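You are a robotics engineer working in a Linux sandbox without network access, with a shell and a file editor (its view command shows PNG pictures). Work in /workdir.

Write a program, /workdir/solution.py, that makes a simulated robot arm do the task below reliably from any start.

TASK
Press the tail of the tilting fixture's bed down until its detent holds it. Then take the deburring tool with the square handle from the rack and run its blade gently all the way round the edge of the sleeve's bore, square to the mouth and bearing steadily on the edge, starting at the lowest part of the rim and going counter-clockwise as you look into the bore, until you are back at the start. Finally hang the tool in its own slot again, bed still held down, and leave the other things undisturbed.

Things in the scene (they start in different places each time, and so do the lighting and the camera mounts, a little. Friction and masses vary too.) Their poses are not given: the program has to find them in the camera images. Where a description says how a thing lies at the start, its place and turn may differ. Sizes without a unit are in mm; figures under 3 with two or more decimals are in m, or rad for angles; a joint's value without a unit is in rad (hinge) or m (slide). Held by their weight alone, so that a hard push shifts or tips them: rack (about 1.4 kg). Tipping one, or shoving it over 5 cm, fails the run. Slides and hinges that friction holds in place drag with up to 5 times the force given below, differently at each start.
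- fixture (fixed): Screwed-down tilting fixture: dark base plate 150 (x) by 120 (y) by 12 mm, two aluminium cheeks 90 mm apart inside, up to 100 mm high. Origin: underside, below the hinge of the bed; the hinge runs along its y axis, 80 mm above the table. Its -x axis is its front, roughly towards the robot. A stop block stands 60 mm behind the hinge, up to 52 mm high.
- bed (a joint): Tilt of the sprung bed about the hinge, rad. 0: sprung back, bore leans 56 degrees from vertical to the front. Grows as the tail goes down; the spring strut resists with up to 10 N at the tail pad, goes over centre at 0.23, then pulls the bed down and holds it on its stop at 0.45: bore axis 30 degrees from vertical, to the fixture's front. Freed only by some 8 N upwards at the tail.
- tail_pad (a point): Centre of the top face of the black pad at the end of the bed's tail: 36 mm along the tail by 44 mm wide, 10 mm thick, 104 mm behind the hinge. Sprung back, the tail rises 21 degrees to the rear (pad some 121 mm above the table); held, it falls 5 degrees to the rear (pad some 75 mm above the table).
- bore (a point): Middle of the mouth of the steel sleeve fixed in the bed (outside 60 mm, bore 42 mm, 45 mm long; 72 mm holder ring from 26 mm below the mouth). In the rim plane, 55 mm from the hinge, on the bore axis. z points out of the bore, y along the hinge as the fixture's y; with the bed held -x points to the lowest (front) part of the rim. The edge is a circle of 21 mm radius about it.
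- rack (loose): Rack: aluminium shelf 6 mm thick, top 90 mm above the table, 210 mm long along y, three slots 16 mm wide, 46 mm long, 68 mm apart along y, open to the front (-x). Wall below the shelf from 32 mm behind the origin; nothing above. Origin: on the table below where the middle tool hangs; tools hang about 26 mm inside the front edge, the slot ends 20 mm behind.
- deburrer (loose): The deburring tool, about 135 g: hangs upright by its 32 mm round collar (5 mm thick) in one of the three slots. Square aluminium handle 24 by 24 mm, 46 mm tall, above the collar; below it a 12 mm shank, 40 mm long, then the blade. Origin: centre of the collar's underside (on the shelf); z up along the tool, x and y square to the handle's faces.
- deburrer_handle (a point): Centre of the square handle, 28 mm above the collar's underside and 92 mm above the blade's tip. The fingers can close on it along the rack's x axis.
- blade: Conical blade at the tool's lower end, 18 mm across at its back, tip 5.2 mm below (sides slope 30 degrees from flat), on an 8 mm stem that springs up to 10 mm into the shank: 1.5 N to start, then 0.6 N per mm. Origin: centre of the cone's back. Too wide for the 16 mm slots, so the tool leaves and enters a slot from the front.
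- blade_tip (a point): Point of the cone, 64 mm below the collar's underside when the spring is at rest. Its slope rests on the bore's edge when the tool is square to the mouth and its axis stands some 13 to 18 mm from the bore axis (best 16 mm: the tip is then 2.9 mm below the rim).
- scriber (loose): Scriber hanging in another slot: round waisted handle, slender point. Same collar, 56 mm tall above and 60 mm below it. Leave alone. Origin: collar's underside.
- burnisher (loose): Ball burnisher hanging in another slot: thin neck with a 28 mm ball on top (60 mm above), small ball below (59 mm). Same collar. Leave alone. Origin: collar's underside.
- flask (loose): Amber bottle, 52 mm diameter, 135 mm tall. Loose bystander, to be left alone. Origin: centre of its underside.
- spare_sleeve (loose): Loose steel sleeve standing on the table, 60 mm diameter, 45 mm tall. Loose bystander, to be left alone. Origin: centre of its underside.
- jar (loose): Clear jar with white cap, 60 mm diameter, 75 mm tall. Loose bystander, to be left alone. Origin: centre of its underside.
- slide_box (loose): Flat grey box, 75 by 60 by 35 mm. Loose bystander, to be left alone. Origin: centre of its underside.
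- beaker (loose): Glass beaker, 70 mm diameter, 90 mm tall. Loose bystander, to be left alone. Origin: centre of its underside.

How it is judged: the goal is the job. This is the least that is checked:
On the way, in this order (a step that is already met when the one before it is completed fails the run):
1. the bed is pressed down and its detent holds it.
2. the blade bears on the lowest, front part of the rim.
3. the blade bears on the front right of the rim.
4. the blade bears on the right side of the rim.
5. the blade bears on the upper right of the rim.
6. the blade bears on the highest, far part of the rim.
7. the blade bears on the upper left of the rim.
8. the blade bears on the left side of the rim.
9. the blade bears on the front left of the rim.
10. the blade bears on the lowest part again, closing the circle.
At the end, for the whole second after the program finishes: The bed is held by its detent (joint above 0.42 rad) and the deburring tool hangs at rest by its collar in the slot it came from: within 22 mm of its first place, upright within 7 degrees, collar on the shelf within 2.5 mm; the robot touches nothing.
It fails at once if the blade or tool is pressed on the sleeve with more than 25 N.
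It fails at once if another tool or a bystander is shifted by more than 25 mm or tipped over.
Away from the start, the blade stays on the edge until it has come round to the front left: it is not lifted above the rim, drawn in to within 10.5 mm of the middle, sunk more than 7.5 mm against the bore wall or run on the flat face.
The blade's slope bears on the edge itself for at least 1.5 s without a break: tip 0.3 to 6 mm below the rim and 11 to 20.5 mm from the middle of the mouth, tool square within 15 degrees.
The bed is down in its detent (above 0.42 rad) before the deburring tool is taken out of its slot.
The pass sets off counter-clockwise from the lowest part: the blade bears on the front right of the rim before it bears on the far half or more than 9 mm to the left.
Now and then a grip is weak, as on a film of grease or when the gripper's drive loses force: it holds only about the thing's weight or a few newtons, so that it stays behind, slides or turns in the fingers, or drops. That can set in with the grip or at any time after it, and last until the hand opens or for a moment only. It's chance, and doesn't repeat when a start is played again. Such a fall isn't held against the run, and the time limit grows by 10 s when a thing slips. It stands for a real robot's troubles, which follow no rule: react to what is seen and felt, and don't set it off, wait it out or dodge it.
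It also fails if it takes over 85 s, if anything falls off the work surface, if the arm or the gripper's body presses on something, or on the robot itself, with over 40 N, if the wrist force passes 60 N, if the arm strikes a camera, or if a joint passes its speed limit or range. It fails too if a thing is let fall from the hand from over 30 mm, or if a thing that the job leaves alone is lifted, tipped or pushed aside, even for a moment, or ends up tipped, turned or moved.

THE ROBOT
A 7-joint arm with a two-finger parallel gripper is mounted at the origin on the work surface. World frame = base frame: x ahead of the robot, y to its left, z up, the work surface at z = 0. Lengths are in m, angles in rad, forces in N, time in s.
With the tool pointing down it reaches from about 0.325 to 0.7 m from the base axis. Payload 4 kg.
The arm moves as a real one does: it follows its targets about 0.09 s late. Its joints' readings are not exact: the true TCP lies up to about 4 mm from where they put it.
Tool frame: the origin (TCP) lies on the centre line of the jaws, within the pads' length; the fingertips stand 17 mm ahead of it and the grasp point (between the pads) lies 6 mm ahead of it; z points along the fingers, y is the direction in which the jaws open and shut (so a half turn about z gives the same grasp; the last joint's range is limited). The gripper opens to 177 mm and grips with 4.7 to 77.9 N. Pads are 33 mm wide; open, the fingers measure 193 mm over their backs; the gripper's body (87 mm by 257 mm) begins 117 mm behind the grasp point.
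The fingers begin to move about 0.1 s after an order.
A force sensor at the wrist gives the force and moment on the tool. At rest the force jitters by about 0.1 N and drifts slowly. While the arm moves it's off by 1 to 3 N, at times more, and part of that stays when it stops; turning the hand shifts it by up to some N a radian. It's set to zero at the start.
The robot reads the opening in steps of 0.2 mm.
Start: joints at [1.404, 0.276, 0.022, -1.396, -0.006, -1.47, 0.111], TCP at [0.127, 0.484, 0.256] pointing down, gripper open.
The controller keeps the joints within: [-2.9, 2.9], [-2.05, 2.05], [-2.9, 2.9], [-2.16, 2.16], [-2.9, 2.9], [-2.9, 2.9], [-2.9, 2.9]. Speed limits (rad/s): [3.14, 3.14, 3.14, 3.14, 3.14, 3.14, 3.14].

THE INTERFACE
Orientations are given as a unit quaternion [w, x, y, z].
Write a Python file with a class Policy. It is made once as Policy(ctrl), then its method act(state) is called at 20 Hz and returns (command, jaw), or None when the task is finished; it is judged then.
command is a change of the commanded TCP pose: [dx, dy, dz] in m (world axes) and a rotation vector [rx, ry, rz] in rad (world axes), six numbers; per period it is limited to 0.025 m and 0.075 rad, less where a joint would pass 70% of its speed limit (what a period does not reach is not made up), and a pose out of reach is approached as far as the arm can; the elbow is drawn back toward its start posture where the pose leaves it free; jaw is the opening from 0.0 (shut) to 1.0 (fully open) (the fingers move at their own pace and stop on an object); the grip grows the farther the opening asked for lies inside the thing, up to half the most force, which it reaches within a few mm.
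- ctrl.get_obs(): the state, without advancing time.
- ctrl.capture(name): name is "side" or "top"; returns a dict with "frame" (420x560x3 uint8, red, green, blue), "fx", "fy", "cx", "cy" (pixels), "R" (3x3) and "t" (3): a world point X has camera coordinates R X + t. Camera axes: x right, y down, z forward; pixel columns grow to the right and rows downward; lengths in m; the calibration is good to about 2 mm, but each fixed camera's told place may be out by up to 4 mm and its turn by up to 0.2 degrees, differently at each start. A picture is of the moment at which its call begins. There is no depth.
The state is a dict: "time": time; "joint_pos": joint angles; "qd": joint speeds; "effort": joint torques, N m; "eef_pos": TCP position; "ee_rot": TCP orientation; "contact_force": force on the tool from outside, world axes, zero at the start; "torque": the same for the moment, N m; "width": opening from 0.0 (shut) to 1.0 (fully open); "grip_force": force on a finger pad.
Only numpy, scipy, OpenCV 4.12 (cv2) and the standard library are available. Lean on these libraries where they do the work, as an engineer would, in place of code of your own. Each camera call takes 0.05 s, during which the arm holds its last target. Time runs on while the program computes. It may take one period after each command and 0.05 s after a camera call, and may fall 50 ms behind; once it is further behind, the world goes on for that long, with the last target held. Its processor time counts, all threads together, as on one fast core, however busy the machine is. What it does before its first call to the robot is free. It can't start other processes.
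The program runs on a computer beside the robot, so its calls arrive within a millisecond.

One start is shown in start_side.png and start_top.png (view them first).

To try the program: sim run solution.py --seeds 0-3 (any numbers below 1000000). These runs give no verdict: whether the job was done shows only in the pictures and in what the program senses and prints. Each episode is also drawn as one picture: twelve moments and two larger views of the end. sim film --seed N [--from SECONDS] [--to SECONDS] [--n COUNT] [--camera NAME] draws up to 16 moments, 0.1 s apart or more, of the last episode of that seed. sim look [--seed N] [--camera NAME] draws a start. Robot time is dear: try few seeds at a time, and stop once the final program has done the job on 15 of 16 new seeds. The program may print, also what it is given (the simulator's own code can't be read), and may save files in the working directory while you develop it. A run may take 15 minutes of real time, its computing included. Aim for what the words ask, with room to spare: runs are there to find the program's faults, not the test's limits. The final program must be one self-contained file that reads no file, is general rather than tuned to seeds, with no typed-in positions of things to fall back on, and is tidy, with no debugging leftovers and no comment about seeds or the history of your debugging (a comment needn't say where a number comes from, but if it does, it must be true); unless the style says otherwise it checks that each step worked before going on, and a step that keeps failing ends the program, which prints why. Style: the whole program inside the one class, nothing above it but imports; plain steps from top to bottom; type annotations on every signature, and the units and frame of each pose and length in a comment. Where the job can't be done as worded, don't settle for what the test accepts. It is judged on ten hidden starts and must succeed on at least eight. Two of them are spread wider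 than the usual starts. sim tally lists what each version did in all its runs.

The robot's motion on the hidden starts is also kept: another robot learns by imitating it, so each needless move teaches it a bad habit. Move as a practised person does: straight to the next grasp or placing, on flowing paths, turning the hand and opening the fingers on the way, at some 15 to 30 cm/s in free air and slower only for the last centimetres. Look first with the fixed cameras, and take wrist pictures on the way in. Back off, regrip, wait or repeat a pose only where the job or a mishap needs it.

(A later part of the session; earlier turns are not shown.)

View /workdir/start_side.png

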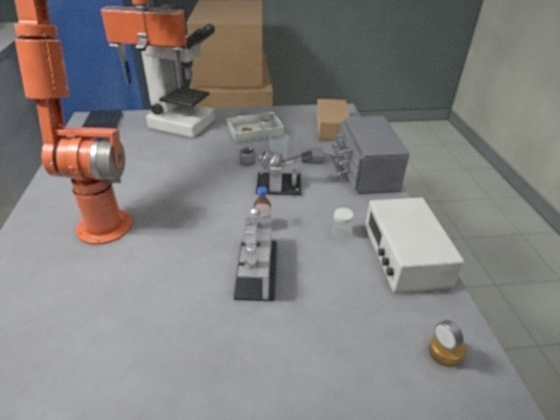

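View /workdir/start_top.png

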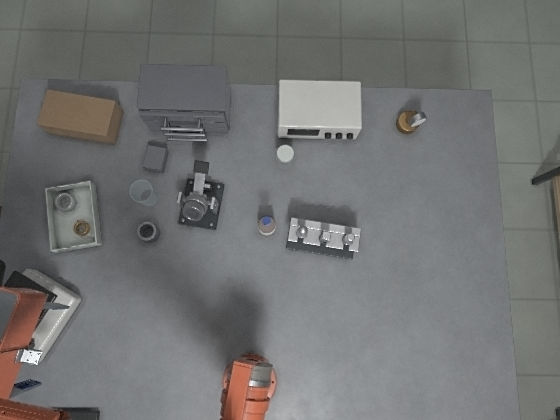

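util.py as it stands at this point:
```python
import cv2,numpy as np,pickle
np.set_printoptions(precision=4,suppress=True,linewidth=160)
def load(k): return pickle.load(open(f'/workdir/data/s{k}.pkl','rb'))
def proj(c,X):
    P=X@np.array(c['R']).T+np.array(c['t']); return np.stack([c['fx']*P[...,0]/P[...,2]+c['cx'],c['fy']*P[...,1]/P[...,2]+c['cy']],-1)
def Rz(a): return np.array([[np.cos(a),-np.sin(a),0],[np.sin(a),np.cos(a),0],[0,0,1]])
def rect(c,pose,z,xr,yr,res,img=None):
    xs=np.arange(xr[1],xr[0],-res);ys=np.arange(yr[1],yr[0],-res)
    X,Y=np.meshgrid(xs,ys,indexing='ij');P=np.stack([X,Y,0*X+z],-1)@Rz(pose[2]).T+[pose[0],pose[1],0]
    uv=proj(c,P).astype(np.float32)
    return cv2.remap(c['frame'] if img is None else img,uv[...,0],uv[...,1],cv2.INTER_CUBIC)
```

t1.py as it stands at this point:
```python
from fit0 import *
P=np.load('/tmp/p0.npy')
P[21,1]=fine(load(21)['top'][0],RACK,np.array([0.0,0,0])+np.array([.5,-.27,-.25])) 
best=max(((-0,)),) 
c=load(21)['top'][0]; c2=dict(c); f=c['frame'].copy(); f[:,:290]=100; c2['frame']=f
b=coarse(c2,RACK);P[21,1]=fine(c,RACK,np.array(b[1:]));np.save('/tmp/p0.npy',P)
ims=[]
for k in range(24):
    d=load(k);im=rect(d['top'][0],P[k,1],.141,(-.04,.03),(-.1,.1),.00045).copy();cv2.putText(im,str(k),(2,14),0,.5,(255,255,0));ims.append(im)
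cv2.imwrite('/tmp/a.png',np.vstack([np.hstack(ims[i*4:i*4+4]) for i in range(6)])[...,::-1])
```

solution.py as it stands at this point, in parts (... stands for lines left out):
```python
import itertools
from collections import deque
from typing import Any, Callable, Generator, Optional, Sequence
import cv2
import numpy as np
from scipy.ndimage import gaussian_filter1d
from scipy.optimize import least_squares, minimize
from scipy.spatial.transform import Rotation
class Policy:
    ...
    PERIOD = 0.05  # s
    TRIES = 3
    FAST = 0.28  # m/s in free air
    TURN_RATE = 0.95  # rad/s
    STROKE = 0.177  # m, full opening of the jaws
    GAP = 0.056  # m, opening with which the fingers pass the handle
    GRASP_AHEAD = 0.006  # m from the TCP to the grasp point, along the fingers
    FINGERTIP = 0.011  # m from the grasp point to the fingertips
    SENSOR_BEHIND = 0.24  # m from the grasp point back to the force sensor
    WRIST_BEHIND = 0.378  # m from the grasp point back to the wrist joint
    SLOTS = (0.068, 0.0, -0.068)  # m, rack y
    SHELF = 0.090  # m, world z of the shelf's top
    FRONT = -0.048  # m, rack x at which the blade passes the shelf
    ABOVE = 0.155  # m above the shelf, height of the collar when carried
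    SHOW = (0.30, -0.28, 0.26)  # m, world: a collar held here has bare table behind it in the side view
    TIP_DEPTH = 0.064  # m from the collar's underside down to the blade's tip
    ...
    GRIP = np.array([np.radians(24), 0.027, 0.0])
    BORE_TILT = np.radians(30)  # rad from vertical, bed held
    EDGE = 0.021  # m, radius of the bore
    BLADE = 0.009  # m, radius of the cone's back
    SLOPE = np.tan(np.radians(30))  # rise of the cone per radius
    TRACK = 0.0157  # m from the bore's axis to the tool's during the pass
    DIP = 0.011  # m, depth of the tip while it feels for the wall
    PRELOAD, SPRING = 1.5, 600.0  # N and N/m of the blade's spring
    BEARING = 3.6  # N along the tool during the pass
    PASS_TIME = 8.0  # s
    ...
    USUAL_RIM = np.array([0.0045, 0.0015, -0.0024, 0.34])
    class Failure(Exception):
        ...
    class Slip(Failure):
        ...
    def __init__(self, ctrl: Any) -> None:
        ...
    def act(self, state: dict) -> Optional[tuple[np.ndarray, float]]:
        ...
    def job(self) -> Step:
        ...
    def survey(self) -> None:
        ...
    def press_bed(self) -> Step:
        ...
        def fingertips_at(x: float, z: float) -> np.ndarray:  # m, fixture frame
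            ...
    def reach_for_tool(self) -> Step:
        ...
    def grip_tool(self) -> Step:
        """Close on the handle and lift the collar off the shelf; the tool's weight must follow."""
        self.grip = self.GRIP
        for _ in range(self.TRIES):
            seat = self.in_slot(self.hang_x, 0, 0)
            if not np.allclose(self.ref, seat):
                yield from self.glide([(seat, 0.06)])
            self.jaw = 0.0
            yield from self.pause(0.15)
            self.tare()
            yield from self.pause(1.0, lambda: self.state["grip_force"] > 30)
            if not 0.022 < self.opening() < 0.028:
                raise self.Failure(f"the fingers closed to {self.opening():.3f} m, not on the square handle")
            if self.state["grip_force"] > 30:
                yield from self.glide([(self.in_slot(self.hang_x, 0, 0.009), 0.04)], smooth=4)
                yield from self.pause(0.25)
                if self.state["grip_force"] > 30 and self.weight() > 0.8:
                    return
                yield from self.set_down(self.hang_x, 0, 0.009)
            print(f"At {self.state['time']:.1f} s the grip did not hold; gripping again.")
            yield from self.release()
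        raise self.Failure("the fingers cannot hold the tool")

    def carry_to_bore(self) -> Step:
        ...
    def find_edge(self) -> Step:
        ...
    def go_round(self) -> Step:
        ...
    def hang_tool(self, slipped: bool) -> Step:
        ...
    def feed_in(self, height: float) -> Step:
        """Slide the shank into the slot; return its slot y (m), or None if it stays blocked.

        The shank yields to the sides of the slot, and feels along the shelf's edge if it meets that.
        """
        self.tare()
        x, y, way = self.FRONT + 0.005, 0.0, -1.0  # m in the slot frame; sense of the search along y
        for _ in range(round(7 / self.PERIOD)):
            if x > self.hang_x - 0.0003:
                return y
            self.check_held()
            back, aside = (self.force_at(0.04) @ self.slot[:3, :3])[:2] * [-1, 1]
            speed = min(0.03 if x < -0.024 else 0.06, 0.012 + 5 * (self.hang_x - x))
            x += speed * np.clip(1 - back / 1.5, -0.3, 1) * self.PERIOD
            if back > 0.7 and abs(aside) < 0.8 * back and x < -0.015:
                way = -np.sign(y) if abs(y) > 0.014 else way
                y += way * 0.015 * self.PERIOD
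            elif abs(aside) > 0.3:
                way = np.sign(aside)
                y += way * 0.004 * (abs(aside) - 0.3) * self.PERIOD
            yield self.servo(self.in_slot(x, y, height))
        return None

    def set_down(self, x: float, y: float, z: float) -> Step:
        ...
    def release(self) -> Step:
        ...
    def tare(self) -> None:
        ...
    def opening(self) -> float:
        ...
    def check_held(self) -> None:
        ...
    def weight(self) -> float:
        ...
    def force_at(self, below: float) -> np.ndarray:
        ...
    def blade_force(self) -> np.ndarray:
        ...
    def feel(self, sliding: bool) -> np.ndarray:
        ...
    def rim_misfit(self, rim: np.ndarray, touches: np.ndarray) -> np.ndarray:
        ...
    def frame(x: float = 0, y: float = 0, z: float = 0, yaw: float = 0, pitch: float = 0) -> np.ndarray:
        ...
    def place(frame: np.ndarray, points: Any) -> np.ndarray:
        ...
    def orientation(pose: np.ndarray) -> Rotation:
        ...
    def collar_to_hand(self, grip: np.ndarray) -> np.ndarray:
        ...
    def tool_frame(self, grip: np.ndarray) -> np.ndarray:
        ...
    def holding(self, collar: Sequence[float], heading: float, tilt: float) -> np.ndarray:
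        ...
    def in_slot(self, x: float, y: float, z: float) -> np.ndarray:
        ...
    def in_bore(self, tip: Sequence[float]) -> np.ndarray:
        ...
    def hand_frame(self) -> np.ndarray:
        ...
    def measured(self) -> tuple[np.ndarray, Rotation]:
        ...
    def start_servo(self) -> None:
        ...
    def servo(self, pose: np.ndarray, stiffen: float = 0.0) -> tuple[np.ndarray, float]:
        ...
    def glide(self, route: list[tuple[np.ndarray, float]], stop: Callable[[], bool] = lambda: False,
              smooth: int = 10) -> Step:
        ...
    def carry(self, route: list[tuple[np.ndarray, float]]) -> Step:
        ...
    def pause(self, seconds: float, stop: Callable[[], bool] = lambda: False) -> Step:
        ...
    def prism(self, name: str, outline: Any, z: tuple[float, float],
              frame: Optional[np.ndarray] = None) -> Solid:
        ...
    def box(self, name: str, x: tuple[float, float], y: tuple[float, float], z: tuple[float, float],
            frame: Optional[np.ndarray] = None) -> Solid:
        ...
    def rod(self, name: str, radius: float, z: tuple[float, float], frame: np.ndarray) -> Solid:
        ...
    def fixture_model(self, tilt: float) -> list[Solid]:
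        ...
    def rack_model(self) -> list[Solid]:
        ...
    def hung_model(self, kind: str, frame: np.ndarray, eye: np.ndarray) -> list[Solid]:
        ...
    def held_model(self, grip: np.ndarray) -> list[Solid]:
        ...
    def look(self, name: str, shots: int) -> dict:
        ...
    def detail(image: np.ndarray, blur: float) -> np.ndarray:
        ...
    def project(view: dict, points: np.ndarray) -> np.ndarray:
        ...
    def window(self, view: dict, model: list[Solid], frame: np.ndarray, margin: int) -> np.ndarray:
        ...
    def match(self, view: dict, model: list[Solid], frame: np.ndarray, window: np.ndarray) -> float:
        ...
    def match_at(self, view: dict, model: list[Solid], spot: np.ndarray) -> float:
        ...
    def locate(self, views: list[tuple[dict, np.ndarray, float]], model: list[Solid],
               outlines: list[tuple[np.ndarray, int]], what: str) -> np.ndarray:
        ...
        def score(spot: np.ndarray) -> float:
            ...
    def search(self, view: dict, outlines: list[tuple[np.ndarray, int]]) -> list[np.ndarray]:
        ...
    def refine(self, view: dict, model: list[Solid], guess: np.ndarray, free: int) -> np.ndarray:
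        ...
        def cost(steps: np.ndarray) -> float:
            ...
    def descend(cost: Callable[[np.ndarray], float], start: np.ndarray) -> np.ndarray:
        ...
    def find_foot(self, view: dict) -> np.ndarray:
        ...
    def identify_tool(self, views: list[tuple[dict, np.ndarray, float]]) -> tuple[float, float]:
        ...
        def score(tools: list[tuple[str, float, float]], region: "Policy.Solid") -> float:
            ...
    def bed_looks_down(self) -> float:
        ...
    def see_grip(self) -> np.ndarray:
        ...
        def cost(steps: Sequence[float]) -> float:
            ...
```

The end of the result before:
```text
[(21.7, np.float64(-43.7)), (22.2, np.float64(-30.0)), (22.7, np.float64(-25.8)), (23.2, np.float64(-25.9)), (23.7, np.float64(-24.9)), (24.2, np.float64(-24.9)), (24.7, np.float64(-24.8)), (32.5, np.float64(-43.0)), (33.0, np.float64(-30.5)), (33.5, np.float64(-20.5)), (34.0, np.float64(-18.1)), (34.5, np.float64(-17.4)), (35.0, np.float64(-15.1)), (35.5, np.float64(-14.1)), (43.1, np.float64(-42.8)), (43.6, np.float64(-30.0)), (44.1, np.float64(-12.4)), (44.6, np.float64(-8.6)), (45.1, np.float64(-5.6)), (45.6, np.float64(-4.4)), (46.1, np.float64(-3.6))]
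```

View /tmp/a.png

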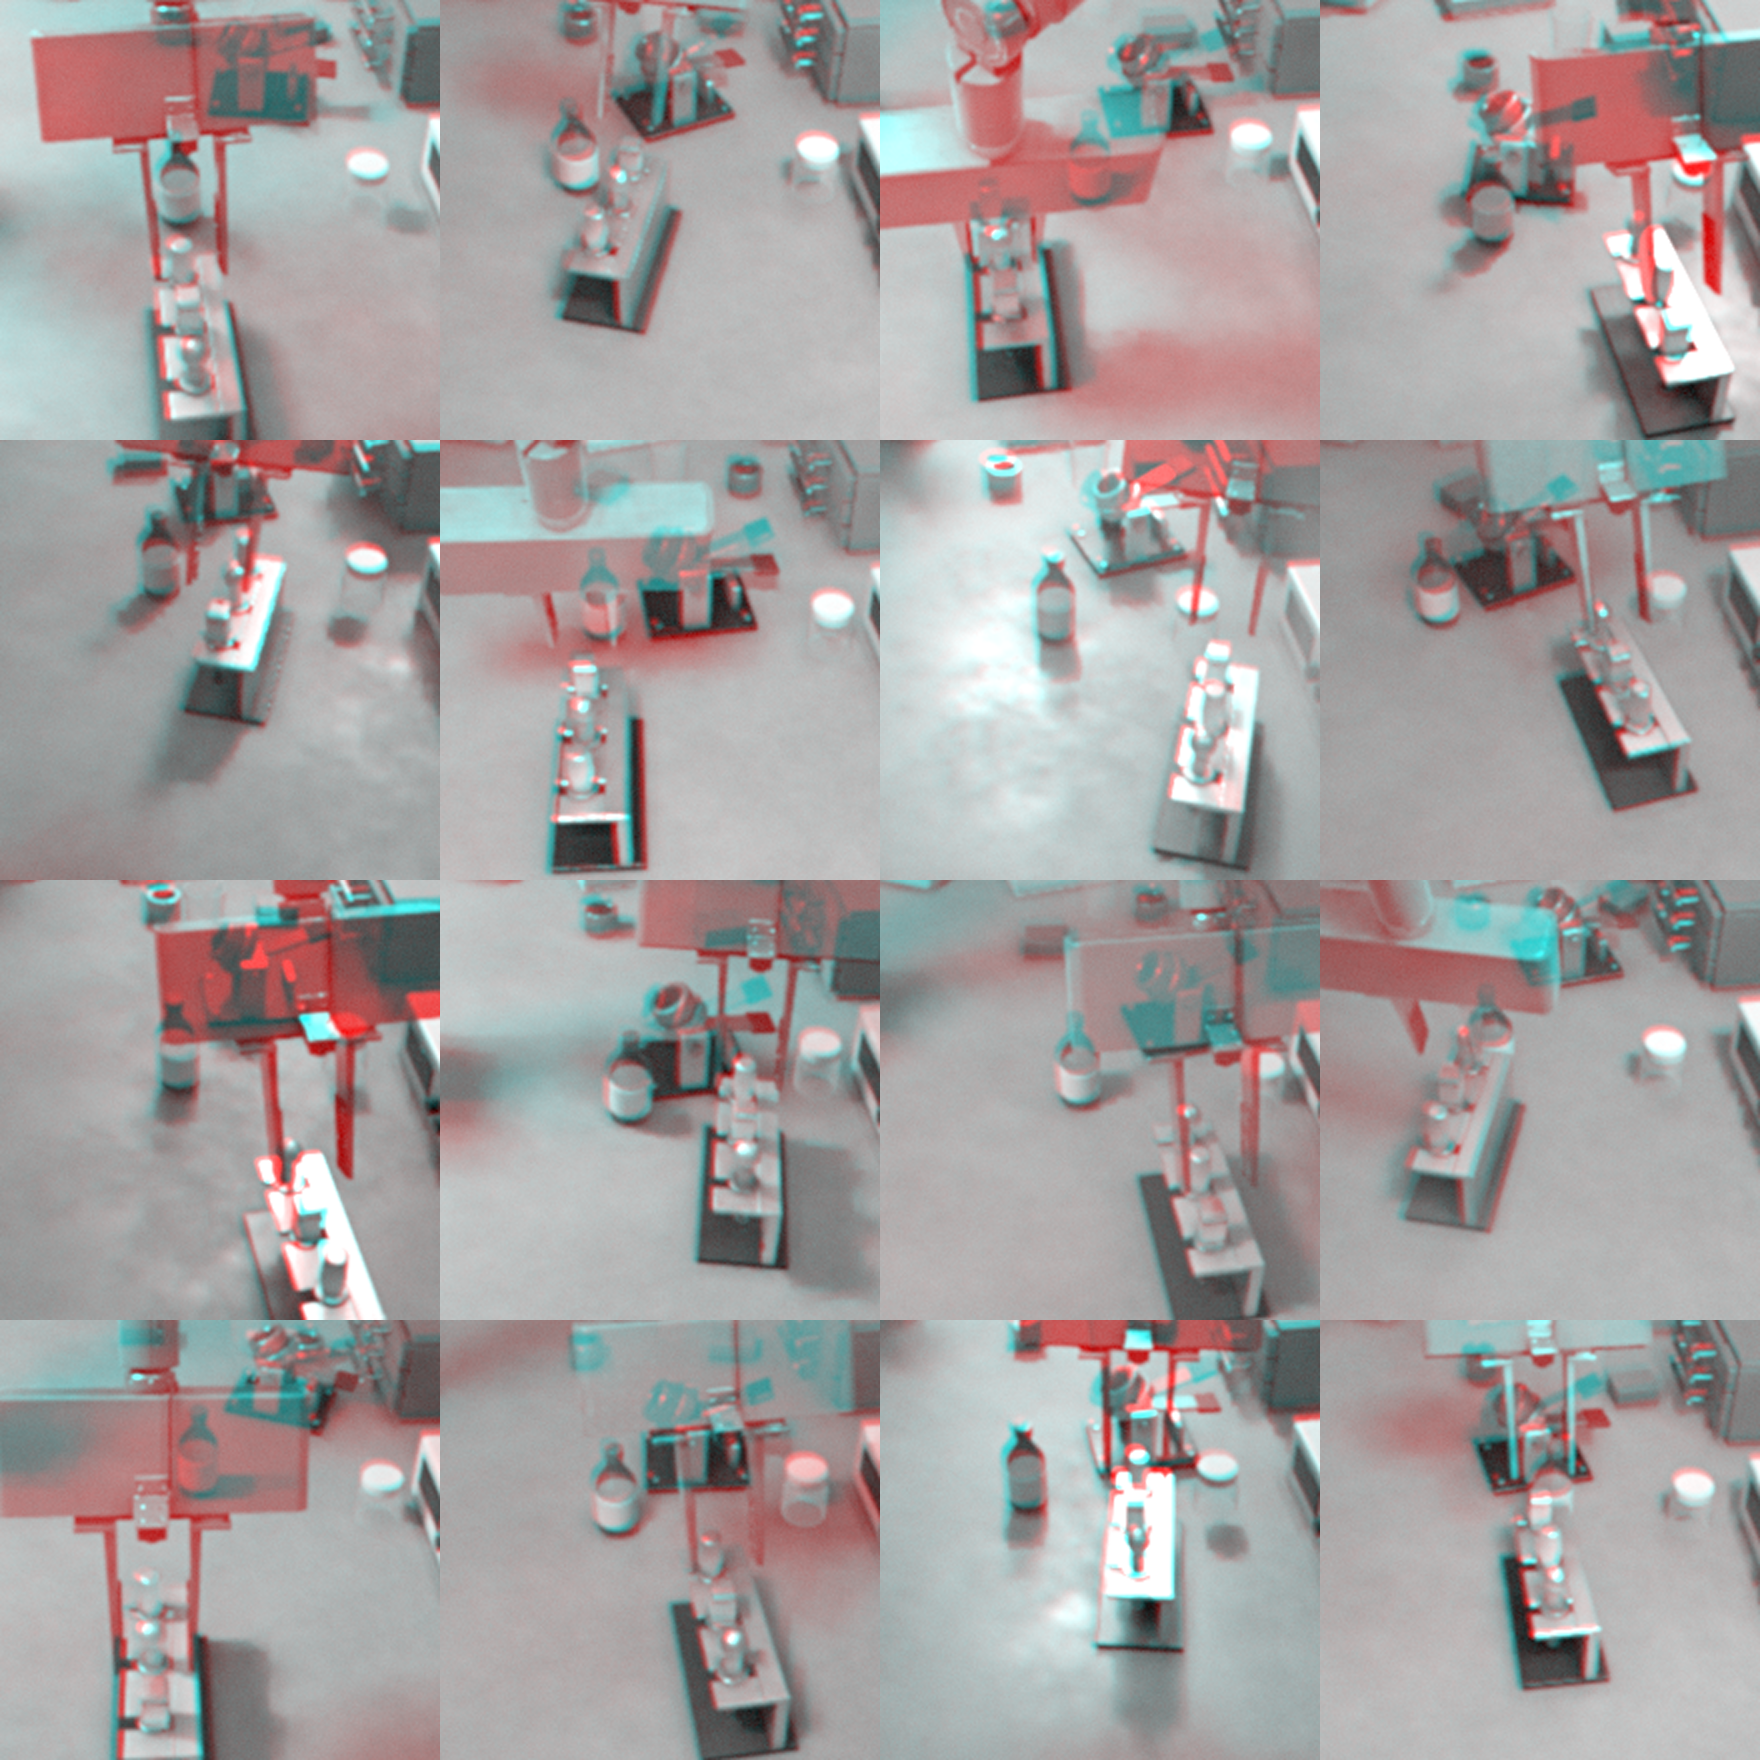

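```bash
cd /workdir; python3 mkdev.py; sim run dev.py --seeds 312,302,305 | grep -e seed -e logs | grep -v drawn; sim tally dev.py | tail -1; sed -i "s/if not any(a<=f.*/if f[6:12]<sys.argv[1]: continue/" shift.py; python3 shift.py 219500
```

```text
seed 312: ran (37.47 s, 1.97 s of it while the program computed)
    /workdir/logs/r219741871.pkl fix [ 0.598  0.149 -0.39 ] slot [ 0.393 -0.494 -0.015  0.006] rim [  3.8   3.4  -1.7 298.5]
seed 302: ran (35.4 s, 1.8 s of it while the program computed)
    /workdir/logs/r219741117.pkl fix [0.584 0.071 0.041] slot [ 0.362 -0.374 -3.102  0.004] rim [  2.   -1.1  -3.6 286.7]
seed 305: ran (35.53 s, 1.83 s of it while the program computed)
    /workdir/logs/r219740901.pkl fix [ 0.527 -0.012  0.039] slot [ 0.378 -0.252 -3.213  0.002] rim [ -0.4   0.2  -2.7 367.4]
version 18, dev.py as it stands: 3 runs, on seeds 302,305,312; peak wrist force 8 N, highest fall 0 mm, largest shift of a thing to be left alone 4 mm
219740901 deb  -1.2(0.9) others   0.0(1.0)   0.0(1.0) rack   0.0(1.0) flask px -3.8 -1.0 (0.2) hang_x 2
219741117 deb  -1.1(0.4) others  12.6(0.2)   0.0(1.0) rack   0.0(1.0) flask px -7.3 1.0 (0.3) hang_x 4
219741871 deb  -0.3(0.9) others   0.0(1.0)   0.0(1.0) rack   0.0(1.0) flask px 6.7 -2.5 (0.1) hang_x 6
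```

```bash
cd /workdir; python3 - <<'E'
from util import *
import subprocess,re
I=[]
for s in [s for s in range(300,316) if s not in(302,305,312)]:
    o=subprocess.run(f'sim film --seed {s} --from 0 --to 60 --n 2 --camera side'.split(),capture_output=True,text=True).stdout;im=cv2.imread(re.search(r'/\S+png',o)[0])
    h,w=im.shape[:2];W=round(h*4/3);A=im[:,:W].mean(2);B=im[:,W:2*W].mean(2);B*=np.median(A)/np.median(B);k=W/560
    I.append(cv2.resize(np.clip(np.dstack([B,B,A])*1.1,0,255).astype(np.uint8)[int(180*k):int(380*k),int(200*k):int(360*k)],(360,450),interpolation=cv2.INTER_CUBIC));cv2.putText(I[-1],str(s),(4,20),0,.7,(0,255,255),2)
print(im.shape);I+=[I[0]*0]*2
cv2.imwrite('/tmp/a.png',np.vstack([np.hstack(I[i:i+5]) for i in range(0,15,5)]))
E
```

View /tmp/a.png

```text
(450, 1200, 3)
```

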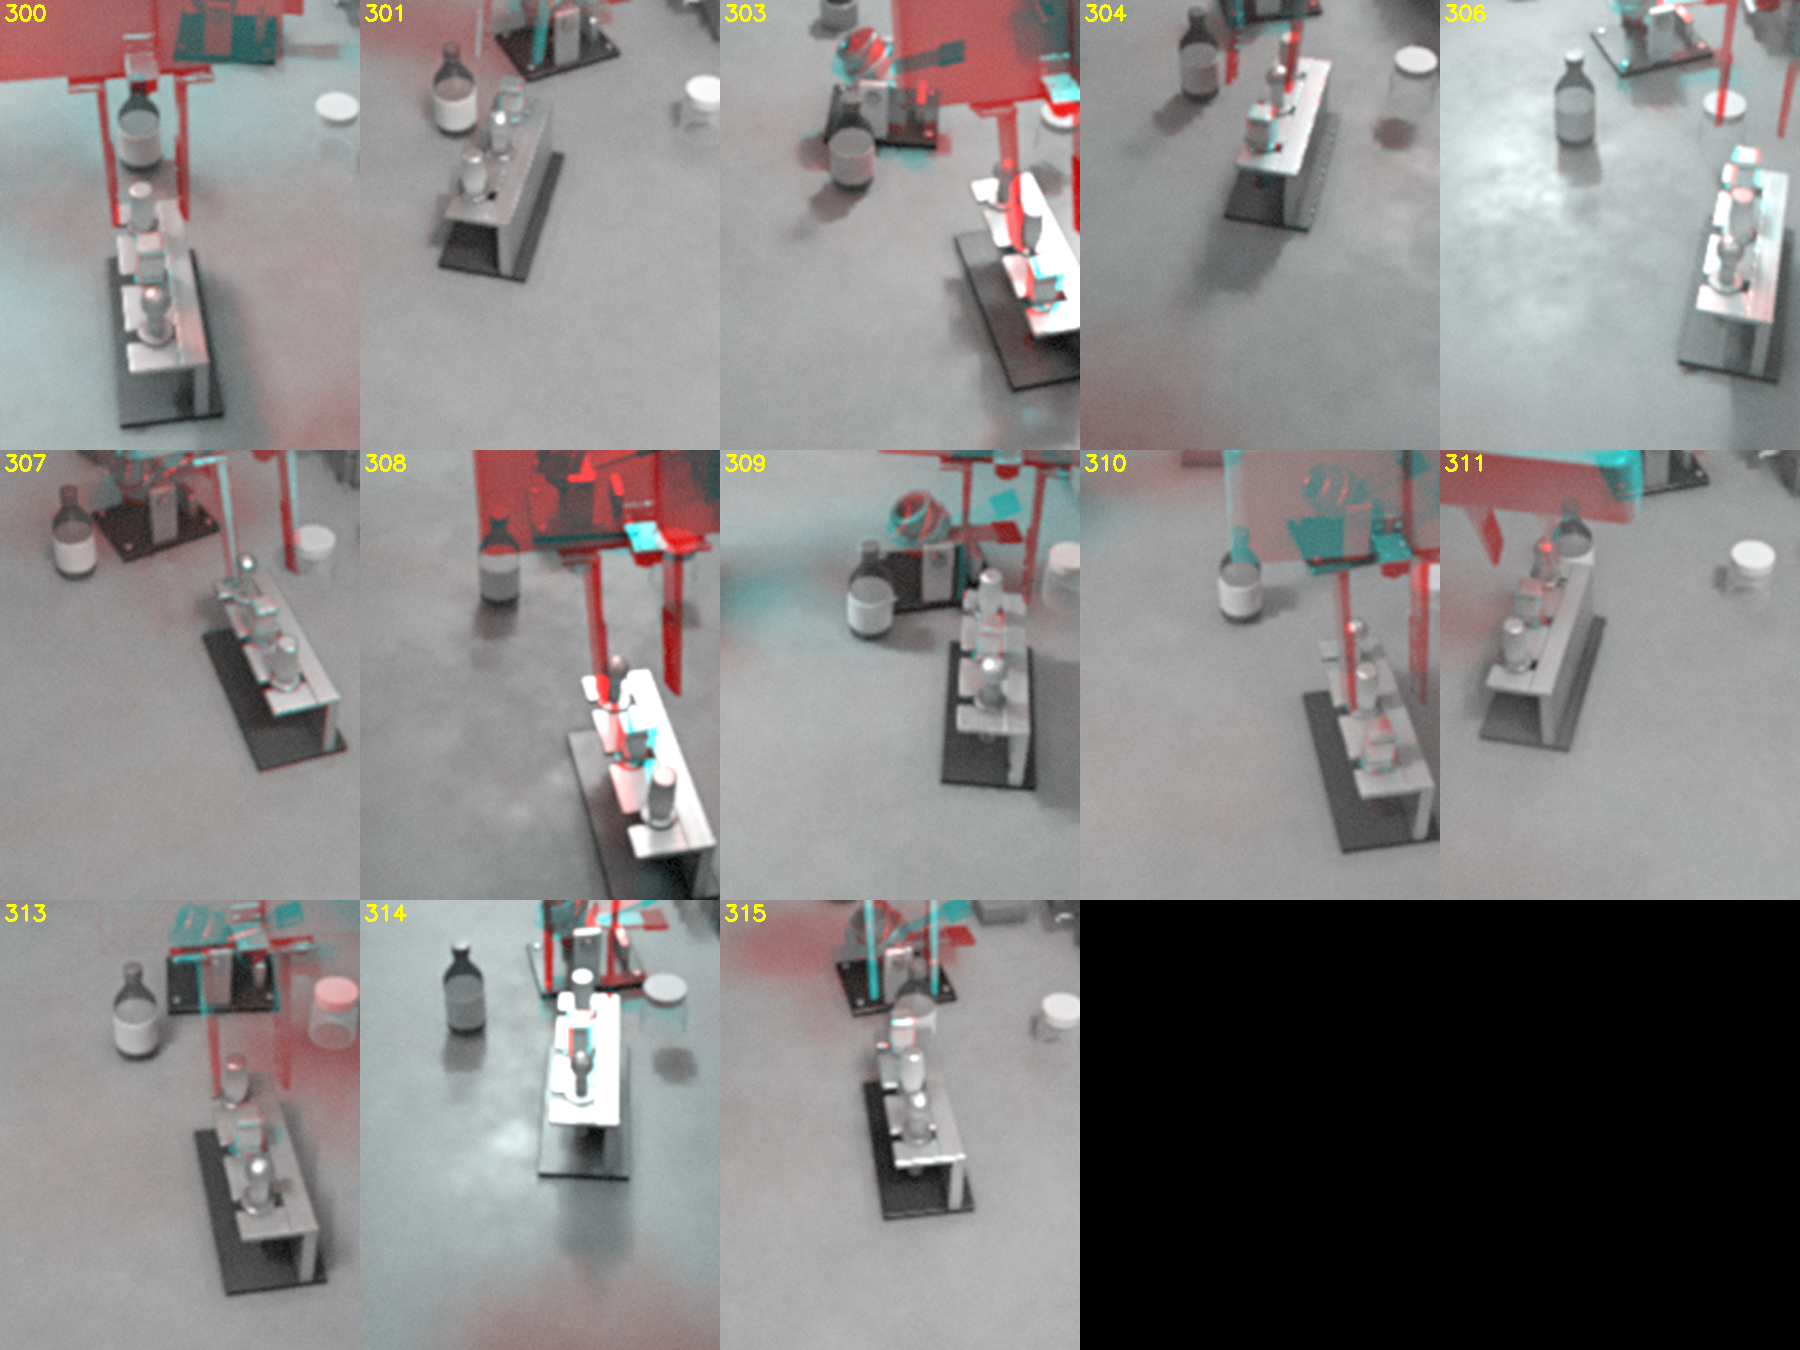

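```bash
cd /workdir; sim run dev.py --seeds 307,308 | grep -e logs; cat > side.py <<'E'
from util import *
from solution import Policy
import glob,sys
for f in sorted(glob.glob('logs/r*.pkl')):
    if f[6:12]<sys.argv[1]: continue
    log,pics,info=pickle.load(open(f,'rb'))
    if 'GRIP' in info: continue
    p=Policy(None);p.grip=p.GRIP;t=[l['tag'] for l in log];S=info['slot'];W=np.array([np.r_[l['contact_force'],l['torque']] for l in log])
    def run(a,b,z):
        p.zero=W[z-3:z].mean(0);o=[]
        for l in log[a:b]: p.state=l;o.append(np.r_[(p.tool_frame(p.grip)[:3,3]-S[:3,3])@S[:3,:3]*1000,p.force_at(.035)@S[:3,:3]])
        return np.array(o)
    a=t.index('grip_tool');o=run(a,t.index('carry_to_bore')+14,a+3);b=t.index('feed_in');i=run(b,t.index('release')+5,b)
    print(f[6:15],'out Fy %.1f..%.1f'%(o[:,4].min(),o[:,4].max()),'y %.1f..%.1f'%(o[:,1].min(),o[:,1].max()),'in Fy %.1f..%.1f'%(i[:,4].min(),i[:,4].max()),'Fz %.1f'%i[:,5].max())
    if len(sys.argv)>2: print(o.round(1))
E
python3 side.py 21925; python3 side.py 21978 v; python3 shift.py 21978
```

```text
    /workdir/logs/r219809119.pkl fix [0.471 0.051 0.322] slot [ 0.556 -0.284  0.104  0.002] rim [  8.5   0.6  -2.3 380.8]
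    /workdir/logs/r219807339.pkl fix [ 0.569  0.066 -0.001] slot [ 0.55  -0.439  0.076  0.002] rim [  9.7   1.6  -3.7 297.2]
219254701 out Fy -0.3..2.9 y -3.1..2.7 in Fy -0.3..2.7 Fz 6.3
219255479 out Fy -0.1..0.6 y 0.0..2.7 in Fy -0.1..0.3 Fz 3.2
219256614 out Fy -0.3..3.3 y -2.8..2.2 in Fy -0.1..0.6 Fz 4.1
219259952 out Fy -0.3..0.4 y -0.3..0.6 in Fy -0.1..0.6 Fz 4.6
219289936 out Fy -0.1..1.1 y -0.3..3.4 in Fy -0.1..1.0 Fz 4.6
219291906 out Fy -0.2..0.5 y 0.0..0.8 in Fy -0.2..0.6 Fz 5.2
219292374 out Fy -1.1..2.7 y -1.4..2.6 in Fy -0.2..0.9 Fz 2.6
219298708 out Fy -1.4..1.0 y -0.2..1.8 in Fy -0.6..0.5 Fz 3.3
219321008 out Fy -0.3..1.9 y -0.5..2.5 in Fy -0.1..2.4 Fz 3.7
219324094 out Fy -0.4..0.5 y 0.1..1.3 in Fy -0.2..0.5 Fz 4.3
219326157 out Fy -1.5..0.2 y -0.8..0.7 in Fy -1.4..0.5 Fz 4.0
219331362 out Fy -0.3..0.2 y -0.6..1.9 in Fy -0.6..0.3 Fz 10.7
219740901 out Fy -0.3..0.2 y -0.2..1.6 in Fy -0.3..0.5 Fz 6.4
219741117 out Fy -0.2..0.4 y -0.3..1.2 in Fy -2.1..0.7 Fz 8.7
219741871 out Fy -0.6..0.3 y -0.7..1.8 in Fy -0.4..0.3 Fz 2.8
219807339 out Fy -0.6..0.4 y -0.4..2.5 in Fy -0.5..0.9 Fz 3.4
219809119 out Fy -0.3..3.3 y -2.1..3.6 in Fy -0.5..1.2 Fz 3.2
219807339 out Fy -0.6..0.4 y -0.4..2.5 in Fy -0.5..0.9 Fz 3.4
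[[  3.6   1.5  -1.   -0.    0.   -0. ]
 [  3.6   1.4  -1.   -0.    0.   -0. ]
 [  3.6   1.3  -1.    0.   -0.    0. ]
 [  3.5   1.2  -1.   -0.    0.1   0.1]
 [  3.4   1.2  -1.    0.    0.    0.2]
 [  3.5   1.1  -1.    0.3   0.    0.3]
 [  3.6   1.2  -1.    0.4  -0.1   0. ]
 [  3.6   1.2  -1.   -0.1   0.3   1.4]
 [  3.6   1.2  -1.   -0.3   0.4   1.9]
 [  3.7   1.1  -1.   -0.3   0.4   2.7]
 [  3.8   1.   -1.    0.2   0.2   3.5]
 [  3.7   1.1  -1.    0.5  -0.6   1.8]
 [  2.    2.   -0.9   0.7  -0.3  -1.9]
 [  0.3   2.5   0.1  -0.3  -0.1  -2.5]
 [  0.7   1.9   2.6  -0.1  -0.1  -1.6]
 [  1.3   1.2   5.    0.1  -0.   -1.2]
 [  1.7   0.8   6.6   0.    0.   -1.1]
 [  1.9   0.6   7.4   0.    0.   -1.4]
 [  2.    0.4   7.9   0.    0.   -1.3]
 [  2.1   0.4   8.3  -0.   -0.   -1.5]
 [  2.2   0.3   8.6   0.   -0.   -1.5]
 [  2.3   0.3   8.8   0.   -0.1  -1.5]
 [  2.4   0.3   9.   -0.    0.   -1.5]
 [  2.5   0.3   9.2   0.   -0.1  -1.7]
 [  2.5   0.1   9.9  -0.   -0.1  -1.8]
 [  2.2  -0.   11.    0.4  -0.2  -1.1]
 [  0.8   0.5  11.4   0.1  -0.1  -1.4]
 [ -1.3   1.2  11.3   0.3   0.2  -1.5]
 [ -4.5   1.6  11.4   0.2  -0.   -1.9]
 [ -8.9   1.3  12.    0.1   0.   -1.6]
 [-13.8   0.8  12.7  -0.    0.2  -0.9]
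 [-18.8   0.3  13.6  -0.    0.1  -1.2]
 [-23.6  -0.1  14.4  -0.1   0.   -1.5]
 [-28.4  -0.4  15.3  -0.   -0.   -1.5]]
219809119 out Fy -0.3..3.3 y -2.1..3.6 in Fy -0.5..1.2 Fz 3.2
[[  3.5   2.8   0.5   0.   -0.   -0.1]
 [  3.8   3.1   0.3   0.    0.    0.1]
 [  3.9   3.4   0.1  -0.    0.    0.1]
 [  4.    3.5  -0.    0.   -0.    0. ]
 [  4.1   3.6  -0.2   0.   -0.   -0.1]
 [  4.1   3.6  -0.4  -0.   -0.   -0.1]
 [  4.5   3.4  -0.4  -0.5   1.    0.8]
 [  4.2   3.   -0.5   0.1   0.7   1.6]
 [  3.9   2.3  -0.5   0.1   0.6   1.5]
 [  3.7   1.8  -0.5   0.2   0.9   2.2]
 [  3.7   1.7  -0.5   0.3   0.7   1. ]
 [  3.5   1.8  -0.3   0.4   0.4  -2. ]
 [  1.8   1.8   0.6   0.1   0.1  -1.9]
 [ -1.    1.8   2.3   0.1   0.3  -1.9]
 [ -1.4   1.6   4.3  -0.4   1.6  -2. ]
 [ -0.4   1.6   6.1  -0.1   1.7  -2.1]
 [  0.5   1.6   7.4  -0.2   2.1  -2. ]
 [  1.    1.6   8.   -0.3   2.5  -2.1]
 [  1.3   1.5   8.3  -0.5   3.   -2. ]
 [  1.5   1.5   8.6  -0.5   3.3  -2.1]
 [  1.8   1.3   8.8  -0.3   3.2  -2.4]
 [  2.    0.9   9.2  -0.2   3.   -2.4]
 [  2.1   0.6   9.5  -0.1   3.   -2.3]
 [  2.2   0.4   9.8  -0.1   3.1  -2.4]
 [  2.3   0.2  10.5  -0.1   3.1  -2.7]
 [  2.2  -0.2  11.6   0.5   3.   -2.1]
 [  1.3  -0.3  12.3   0.6   2.6  -1.7]
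 [  0.1  -0.2  12.5   1.3   1.1  -2.3]
 [ -3.5  -0.1  12.8   0.4   0.7  -1.5]
 [ -8.5  -0.3  13.1   0.3   1.1  -1.6]
 [-13.8  -0.4  13.5   0.4   1.3  -2.1]
 [-19.1  -0.6  14.    0.4   1.9  -1.8]
 [-24.7  -1.3  14.8   0.2  -0.3  -2.2]
 [-30.7  -2.1  15.7  -0.3  -0.2  -2. ]]
219807339 deb  -9.4(0.8) others  -0.4(0.8)   0.3(0.9) rack   0.0(0.9) hang_x 2
219809119 deb  -3.5(0.9) others   0.4(1.0)   1.1(1.0) rack   1.1(1.0) flask px 0.0 0.0 (0.9) hang_x 2
```

```bash
cd /workdir; python3 - <<'E'
s=open('solution.py').read()
def rep(a,b):
    global s
    assert a in s,a
    s=s.replace(a,b)
rep('''            if self.state["grip_force"] > 30:
                yield from self.glide([(self.in_slot(self.hang_x, 0, 0.009)''','''            if self.state["grip_force"] > 30:
                # Go on from where the hand really stopped, lest the shank lean on the slot's side.
                self.hang_x, aside, _ = (np.linalg.inv(self.slot) @ self.tool_frame(self.grip))[:3, 3]
                self.slot = self.slot @ self.frame(y=aside)
                self.ref = self.in_slot(self.hang_x, 0, 0)
                yield from self.glide([(self.in_slot(self.hang_x, 0, 0.009)''')
rep('''        for _ in range(round(7 / self.PERIOD)):
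''','''        at_mouth = 0.025  # m/s; a mere 3 N shifts the rack, so far less once the edge is met
        for _ in range(round(8 / self.PERIOD)):
''')
rep("min(0.03 if x < -0.024 else 0.06,","min(at_mouth if x < -0.022 else 0.06,")
rep("np.clip(1 - back / 1.5, -0.3, 1)","np.clip(1 - back, -1, 1)")
rep('''            if back > 0.7 and abs(aside) < 0.8 * back and x < -0.015:
''','''            if back > 0.5 and abs(aside) < 0.8 * back and x < -0.015:
                at_mouth = 0.008
''')
open('solution.py','w').write(s)
E
python3 mkdev.py; T=$(( $(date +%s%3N) % 1000000000 / 1000 )); sim run dev.py --seeds 307,201,200,204 | grep -e seed -e "  The" -e At -e Stop -e logs| grep -v drawn; python3 side.py $T; sed -i 's/^MODES.*/MODES=[(14,36,4)]/' x_skew.py; python3 mkdev.py x_skew.py; sim run dev.py --seeds 24,22 | grep -v -e printed -e drawn; rmdir logs/lock*; python3 shift.py $T; sim tally | tail -2
```

```text
seed 307: ran (33.63 s, 1.88 s of it while the program computed)
    The blade went round the edge, bearing with 3.1 to 4.7 N.
    The tool hangs in its slot again.
    /workdir/logs/r219860811.pkl fix [0.471 0.051 0.322] slot [ 0.555 -0.281  0.104  0.004] rim [  8.4   0.6  -2.4 379.3]
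seed 201: ran (34.04 s, 1.64 s of it while the program computed)
    The blade went round the edge, bearing with 3.3 to 4.1 N.
    The tool hangs in its slot again.
    /workdir/logs/r219856495.pkl fix [ 0.559 -0.028  0.067] slot [ 0.535 -0.363 -0.052  0.   ] rim [  8.5   0.1  -3.2 341.3]
seed 200: ran (34.43 s, 1.72 s of it while the program computed)
    The blade went round the edge, bearing with 3.1 to 4.4 N.
    The tool hangs in its slot again.
    /workdir/logs/r219857657.pkl fix [ 0.474  0.105 -0.257] slot [ 0.502 -0.326 -0.14  -0.001] rim [  5.6   2.5  -2.2 364.7]
seed 204: ran (36.34 s, 1.84 s of it while the program computed)
    The blade went round the edge, bearing with 2.8 to 4.5 N.
    The tool hangs in its slot again.
    /workdir/logs/r219859881.pkl fix [ 0.484  0.225 -0.226] slot [ 0.485 -0.395 -0.198  0.009] rim [  8.    1.4  -3.4 310.2]
219856495 out Fy -0.4..0.3 y -1.2..2.1 in Fy -0.3..0.5 Fz 3.1
219857657 out Fy -0.7..0.2 y -2.4..0.7 in Fy -0.1..0.3 Fz 3.1
219859881 out Fy -1.0..0.4 y -2.3..1.0 in Fy -0.1..0.4 Fz 1.9
219860811 out Fy -0.7..1.0 y -0.8..2.4 in Fy -0.3..0.3 Fz 2.8
seed 24: ran (52.72 s, 3.42 s of it while the program computed)
  peaks (forces smoothed over 0.04 s; joint_speed as a share of its limit): {'wrist_N': 9.27, 'joint_speed': 0.48}
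    TRUE (14, 36, 4)
    weight 1.00
    At 15.2 s the blade met the sleeve on its way into the bore; hanging the tool up to grip it afresh.
    seen grip 13.3 [34.4 -3.3]
    weight 1.10
    The blade went round the edge, bearing with 3.0 to 4.3 N.
    The tool hangs in its slot again.
    /workdir/logs/r219900212.pkl fix [0.59  0.025 0.   ] slot [ 0.495 -0.361 -0.296  0.007] rim [  7.4  -0.8  -2.4 311.8]
    grip [38.9 23.9] [39.  23.9]
    pass r 15.0..17.6 Fa 3.0..4.3 ratio 0.48..0.85 jointmargin 0.54
seed 22: ran (52.38 s, 3.38 s of it while the program computed)
  peaks (forces smoothed over 0.04 s; joint_speed as a share of its limit): {'wrist_N': 10.86, 'joint_speed': 0.45}
    TRUE (14, 36, 4)
    weight 1.38
    At 15.1 s the blade met the sleeve on its way into the bore; hanging the tool up to grip it afresh.
    seen grip 14.9 [29.9 -7.4]
    weight 1.11
    The blade went round the edge, bearing with 3.2 to 4.4 N.
    The tool hangs in its slot again.
    /workdir/logs/r219899873.pkl fix [0.545 0.067 0.119] slot [ 0.469 -0.269  0.104  0.001] rim [  2.2   0.8  -1.1 361. ]
    grip [38.8 23.9] [39.  23.9]
    pass r 14.7..17.2 Fa 3.2..4.4 ratio 0.47..0.89 jointmargin 0.23
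2 run
219856495 deb  -1.8(0.8) others   0.0(0.8)   0.0(1.0) rack   0.0(1.0) flask px 0.0 0.0 (1.0) hang_x -2
219857657 deb  -3.7(0.5) others   0.0(1.0)  -0.3(1.0) rack   0.0(1.0) flask px -0.2 0.0 (0.9) hang_x -2
219859881 deb  -2.1(0.9) others   0.0(1.0)   0.0(1.0) rack   0.0(0.9) flask px -0.8 1.7 (0.4) hang_x 6
219860811 deb  -2.0(0.9) others   0.4(0.9)   0.0(1.0) rack   0.0(1.0) flask px 0.0 0.0 (0.9) hang_x 2
219899873 deb  -3.9(0.9) others   0.0(1.0)   0.0(1.0) rack   0.0(0.9) flask px 0.0 -0.2 (0.7) hang_x 0
219900212 deb  -2.5(0.9) others   0.0(1.0)   0.0(1.0) rack   0.0(1.0) hang_x 6
version 20, dev.py: 2 runs, on seeds 22,24; peak wrist force 11 N, highest fall 0 mm, largest shift of a thing to be left alone 4 mm
The program as it stands hasn't run.
```

```bash
cd /workdir; sed -i 's/self.weight() > 0.8/self.weight() > 0.7/' solution.py; for r in 400-407 408-415; do sim run solution.py --seeds $r | grep -v -e printed -e drawn | sed 's/(forces smoothed.*limit)//' | paste -sd' ' | sed 's/seed /\nseed /g; s/  */ /g'; done; sim tally | tail -1; python3 - <<'E'
from util import *
import subprocess,re
I=[]
for s in range(400,416):
    o=subprocess.run(f'sim film --seed {s} --from 0 --to 90 --n 2 --camera side'.split(),capture_output=True,text=True).stdout;im=cv2.imread(re.search(r'/\S+png',o)[0])
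    h,w=im.shape[:2];W=round(h*4/3);A=im[:,:W].mean(2);B=im[:,W:2*W].mean(2);B*=np.median(A)/np.median(B);k=W/560
    I.append(cv2.resize(np.clip(np.dstack([B,B,A])*1.1,0,255).astype(np.uint8)[int(140*k):int(380*k),int(190*k):int(380*k)],(310,392),interpolation=cv2.INTER_CUBIC));cv2.putText(I[-1],str(s),(4,20),0,.7,(0,255,255),2)
I+=[I[0]*0]*2
cv2.imwrite('/tmp/a.png',np.vstack([np.hstack(I[i:i+6]) for i in range(0,18,6)]))
E
```

View /tmp/a.png

```text

seed 400: ran (35.13 s, 1.93 s of it while the program computed) peaks : {'wrist_N': 8.21, 'joint_speed': 0.52} The blade went round the edge, bearing with 3.1 to 4.3 N. The tool hangs in its slot again. 
seed 401: ran (35.09 s, 1.94 s of it while the program computed) peaks : {'wrist_N': 9.17, 'joint_speed': 0.43} The blade went round the edge, bearing with 3.1 to 4.3 N. The tool hangs in its slot again. 
seed 402: ran (36.25 s, 1.9 s of it while the program computed) peaks : {'wrist_N': 9.04, 'joint_speed': 0.47} The blade went round the edge, bearing with 3.0 to 4.3 N. The tool hangs in its slot again. 
seed 403: ran (34.98 s, 1.88 s of it while the program computed) peaks : {'wrist_N': 9.27, 'joint_speed': 0.46} The blade went round the edge, bearing with 3.1 to 4.4 N. The tool hangs in its slot again. 
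seed 404: ran (33.86 s, 1.71 s of it while the program computed) peaks : {'wrist_N': 9.26, 'joint_speed': 0.41} The blade went round the edge, bearing with 3.1 to 4.3 N. The tool hangs in its slot again. 
seed 405: ran (33.31 s, 1.86 s of it while the program computed) peaks : {'wrist_N': 8.79, 'joint_speed': 0.51} The blade went round the edge, bearing with 3.2 to 4.4 N. The tool hangs in its slot again. 
seed 406: ran (34.66 s, 1.86 s of it while the program computed) peaks : {'wrist_N': 9.32, 'joint_speed': 0.42} The blade went round the edge, bearing with 3.2 to 4.3 N. The tool hangs in its slot again. 
seed 407: ran (34.37 s, 1.77 s of it while the program computed) peaks : {'wrist_N': 9.01, 'joint_speed': 0.47} The blade went round the edge, bearing with 3.0 to 4.4 N. The tool hangs in its slot again. 8 run

seed 408: ran (35.38 s, 1.93 s of it while the program computed) peaks : {'wrist_N': 9.22, 'joint_speed': 0.58} The blade went round the edge, bearing with 3.1 to 4.3 N. The tool hangs in its slot again. 
seed 409: ran (34.69 s, 1.99 s of it while the program computed) peaks : {'wrist_N': 9.53, 'joint_speed': 0.41} The blade went round the edge, bearing with 3.0 to 4.4 N. The tool hangs in its slot again. 
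seed 410: ran (33.87 s, 1.77 s of it while the program computed) peaks : {'wrist_N': 9.13, 'joint_speed': 0.51} The blade went round the edge, bearing with 3.1 to 4.5 N. The tool hangs in its slot again. 
seed 411: ran (36.1 s, 2.0 s of it while the program computed) peaks : {'wrist_N': 9.02, 'joint_speed': 0.49} The blade went round the edge, bearing with 3.3 to 4.4 N. The tool hangs in its slot again. 
seed 412: ran (34.63 s, 1.98 s of it while the program computed) peaks : {'wrist_N': 8.43, 'joint_speed': 0.55} The blade went round the edge, bearing with 3.1 to 4.5 N. The tool hangs in its slot again. 
seed 413: ran (35.12 s, 1.92 s of it while the program computed) peaks : {'wrist_N': 8.22, 'joint_speed': 0.54} The blade went round the edge, bearing with 3.2 to 4.5 N. The tool hangs in its slot again. 
seed 414: ran (33.92 s, 1.77 s of it while the program computed) peaks : {'wrist_N': 7.98, 'joint_speed': 0.57} The blade went round the edge, bearing with 3.1 to 4.5 N. The tool hangs in its slot again. 
seed 415: ran (34.34 s, 1.79 s of it while the program computed) peaks : {'wrist_N': 9.18, 'joint_speed': 0.51} The blade went round the edge, bearing with 2.9 to 4.3 N. The tool hangs in its slot again. 8 run
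version 21, solution.py as it stands: 16 runs, on seeds 400-415; peak wrist force 10 N, highest fall 0 mm, largest shift of a thing to be left alone 5 mm
```

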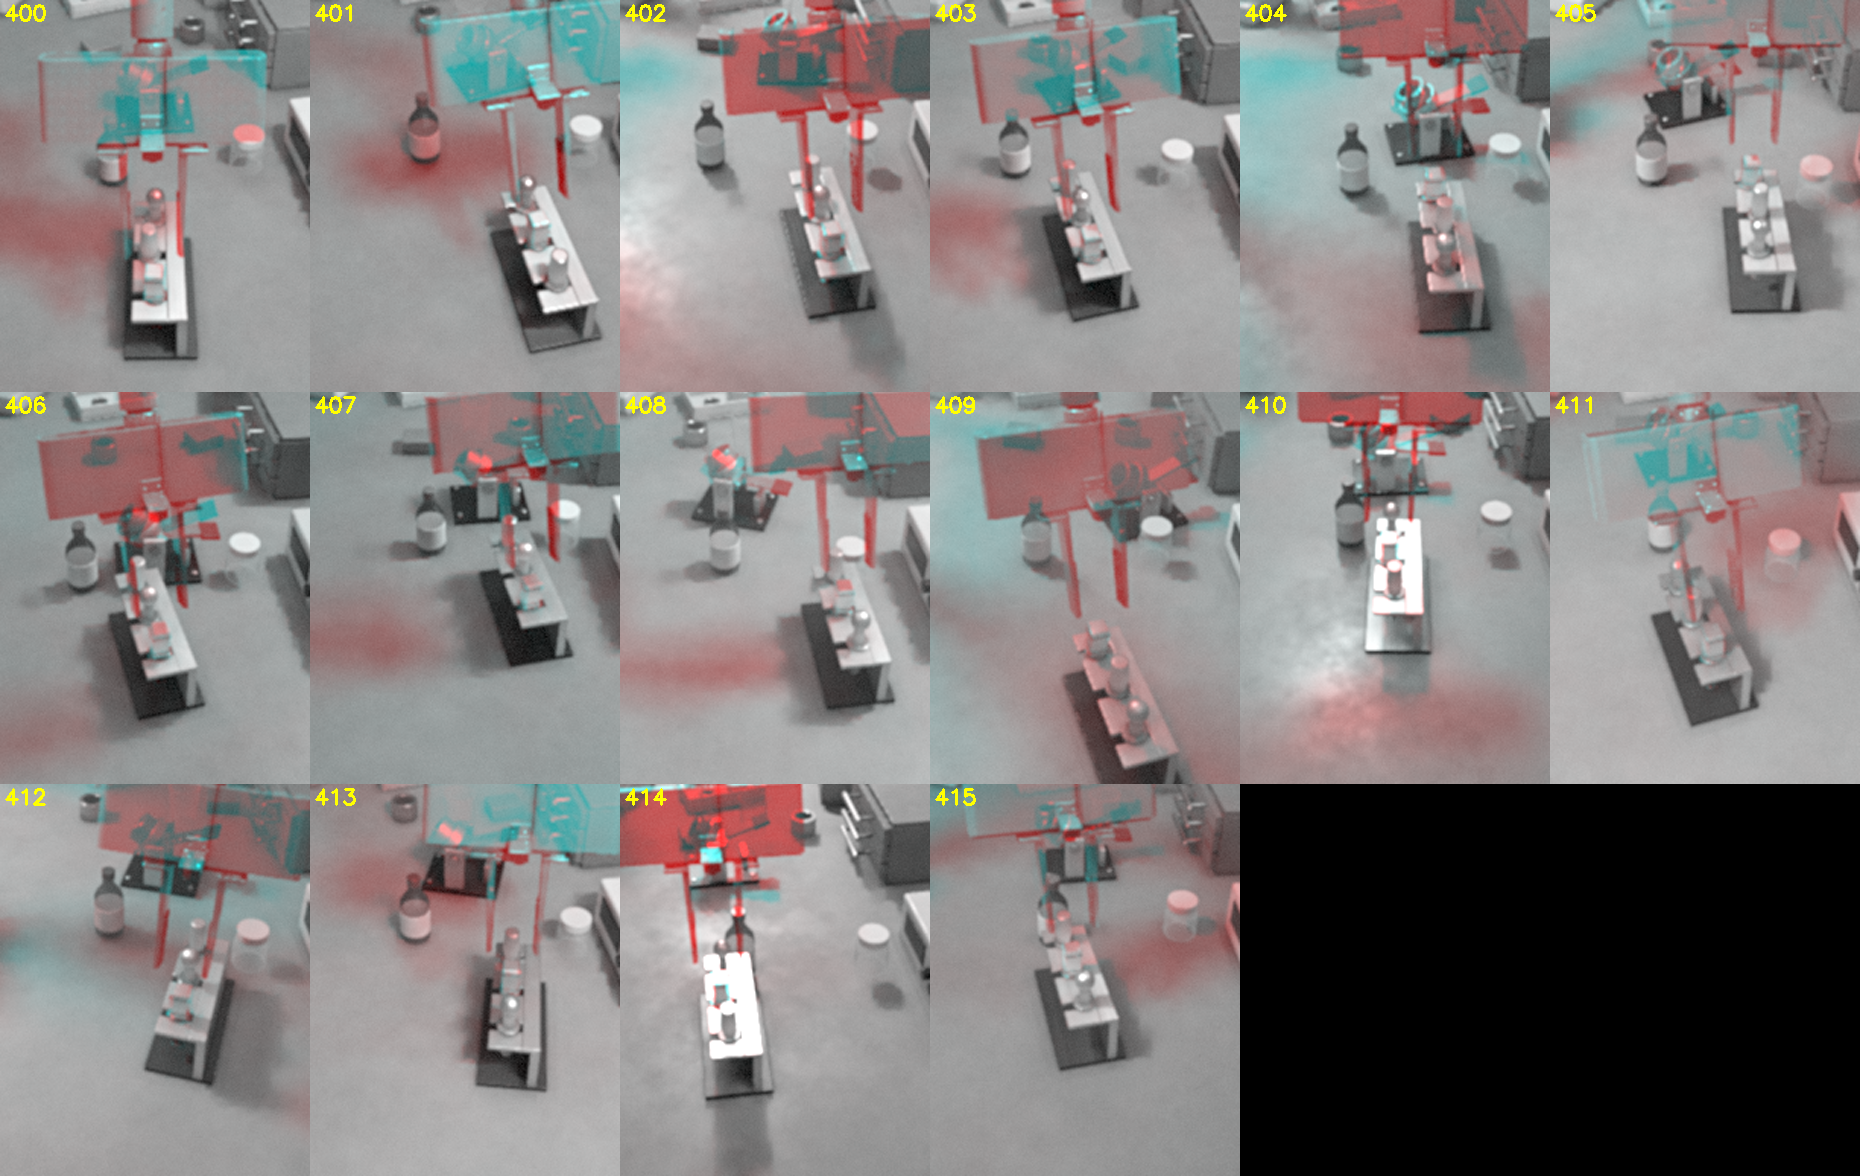

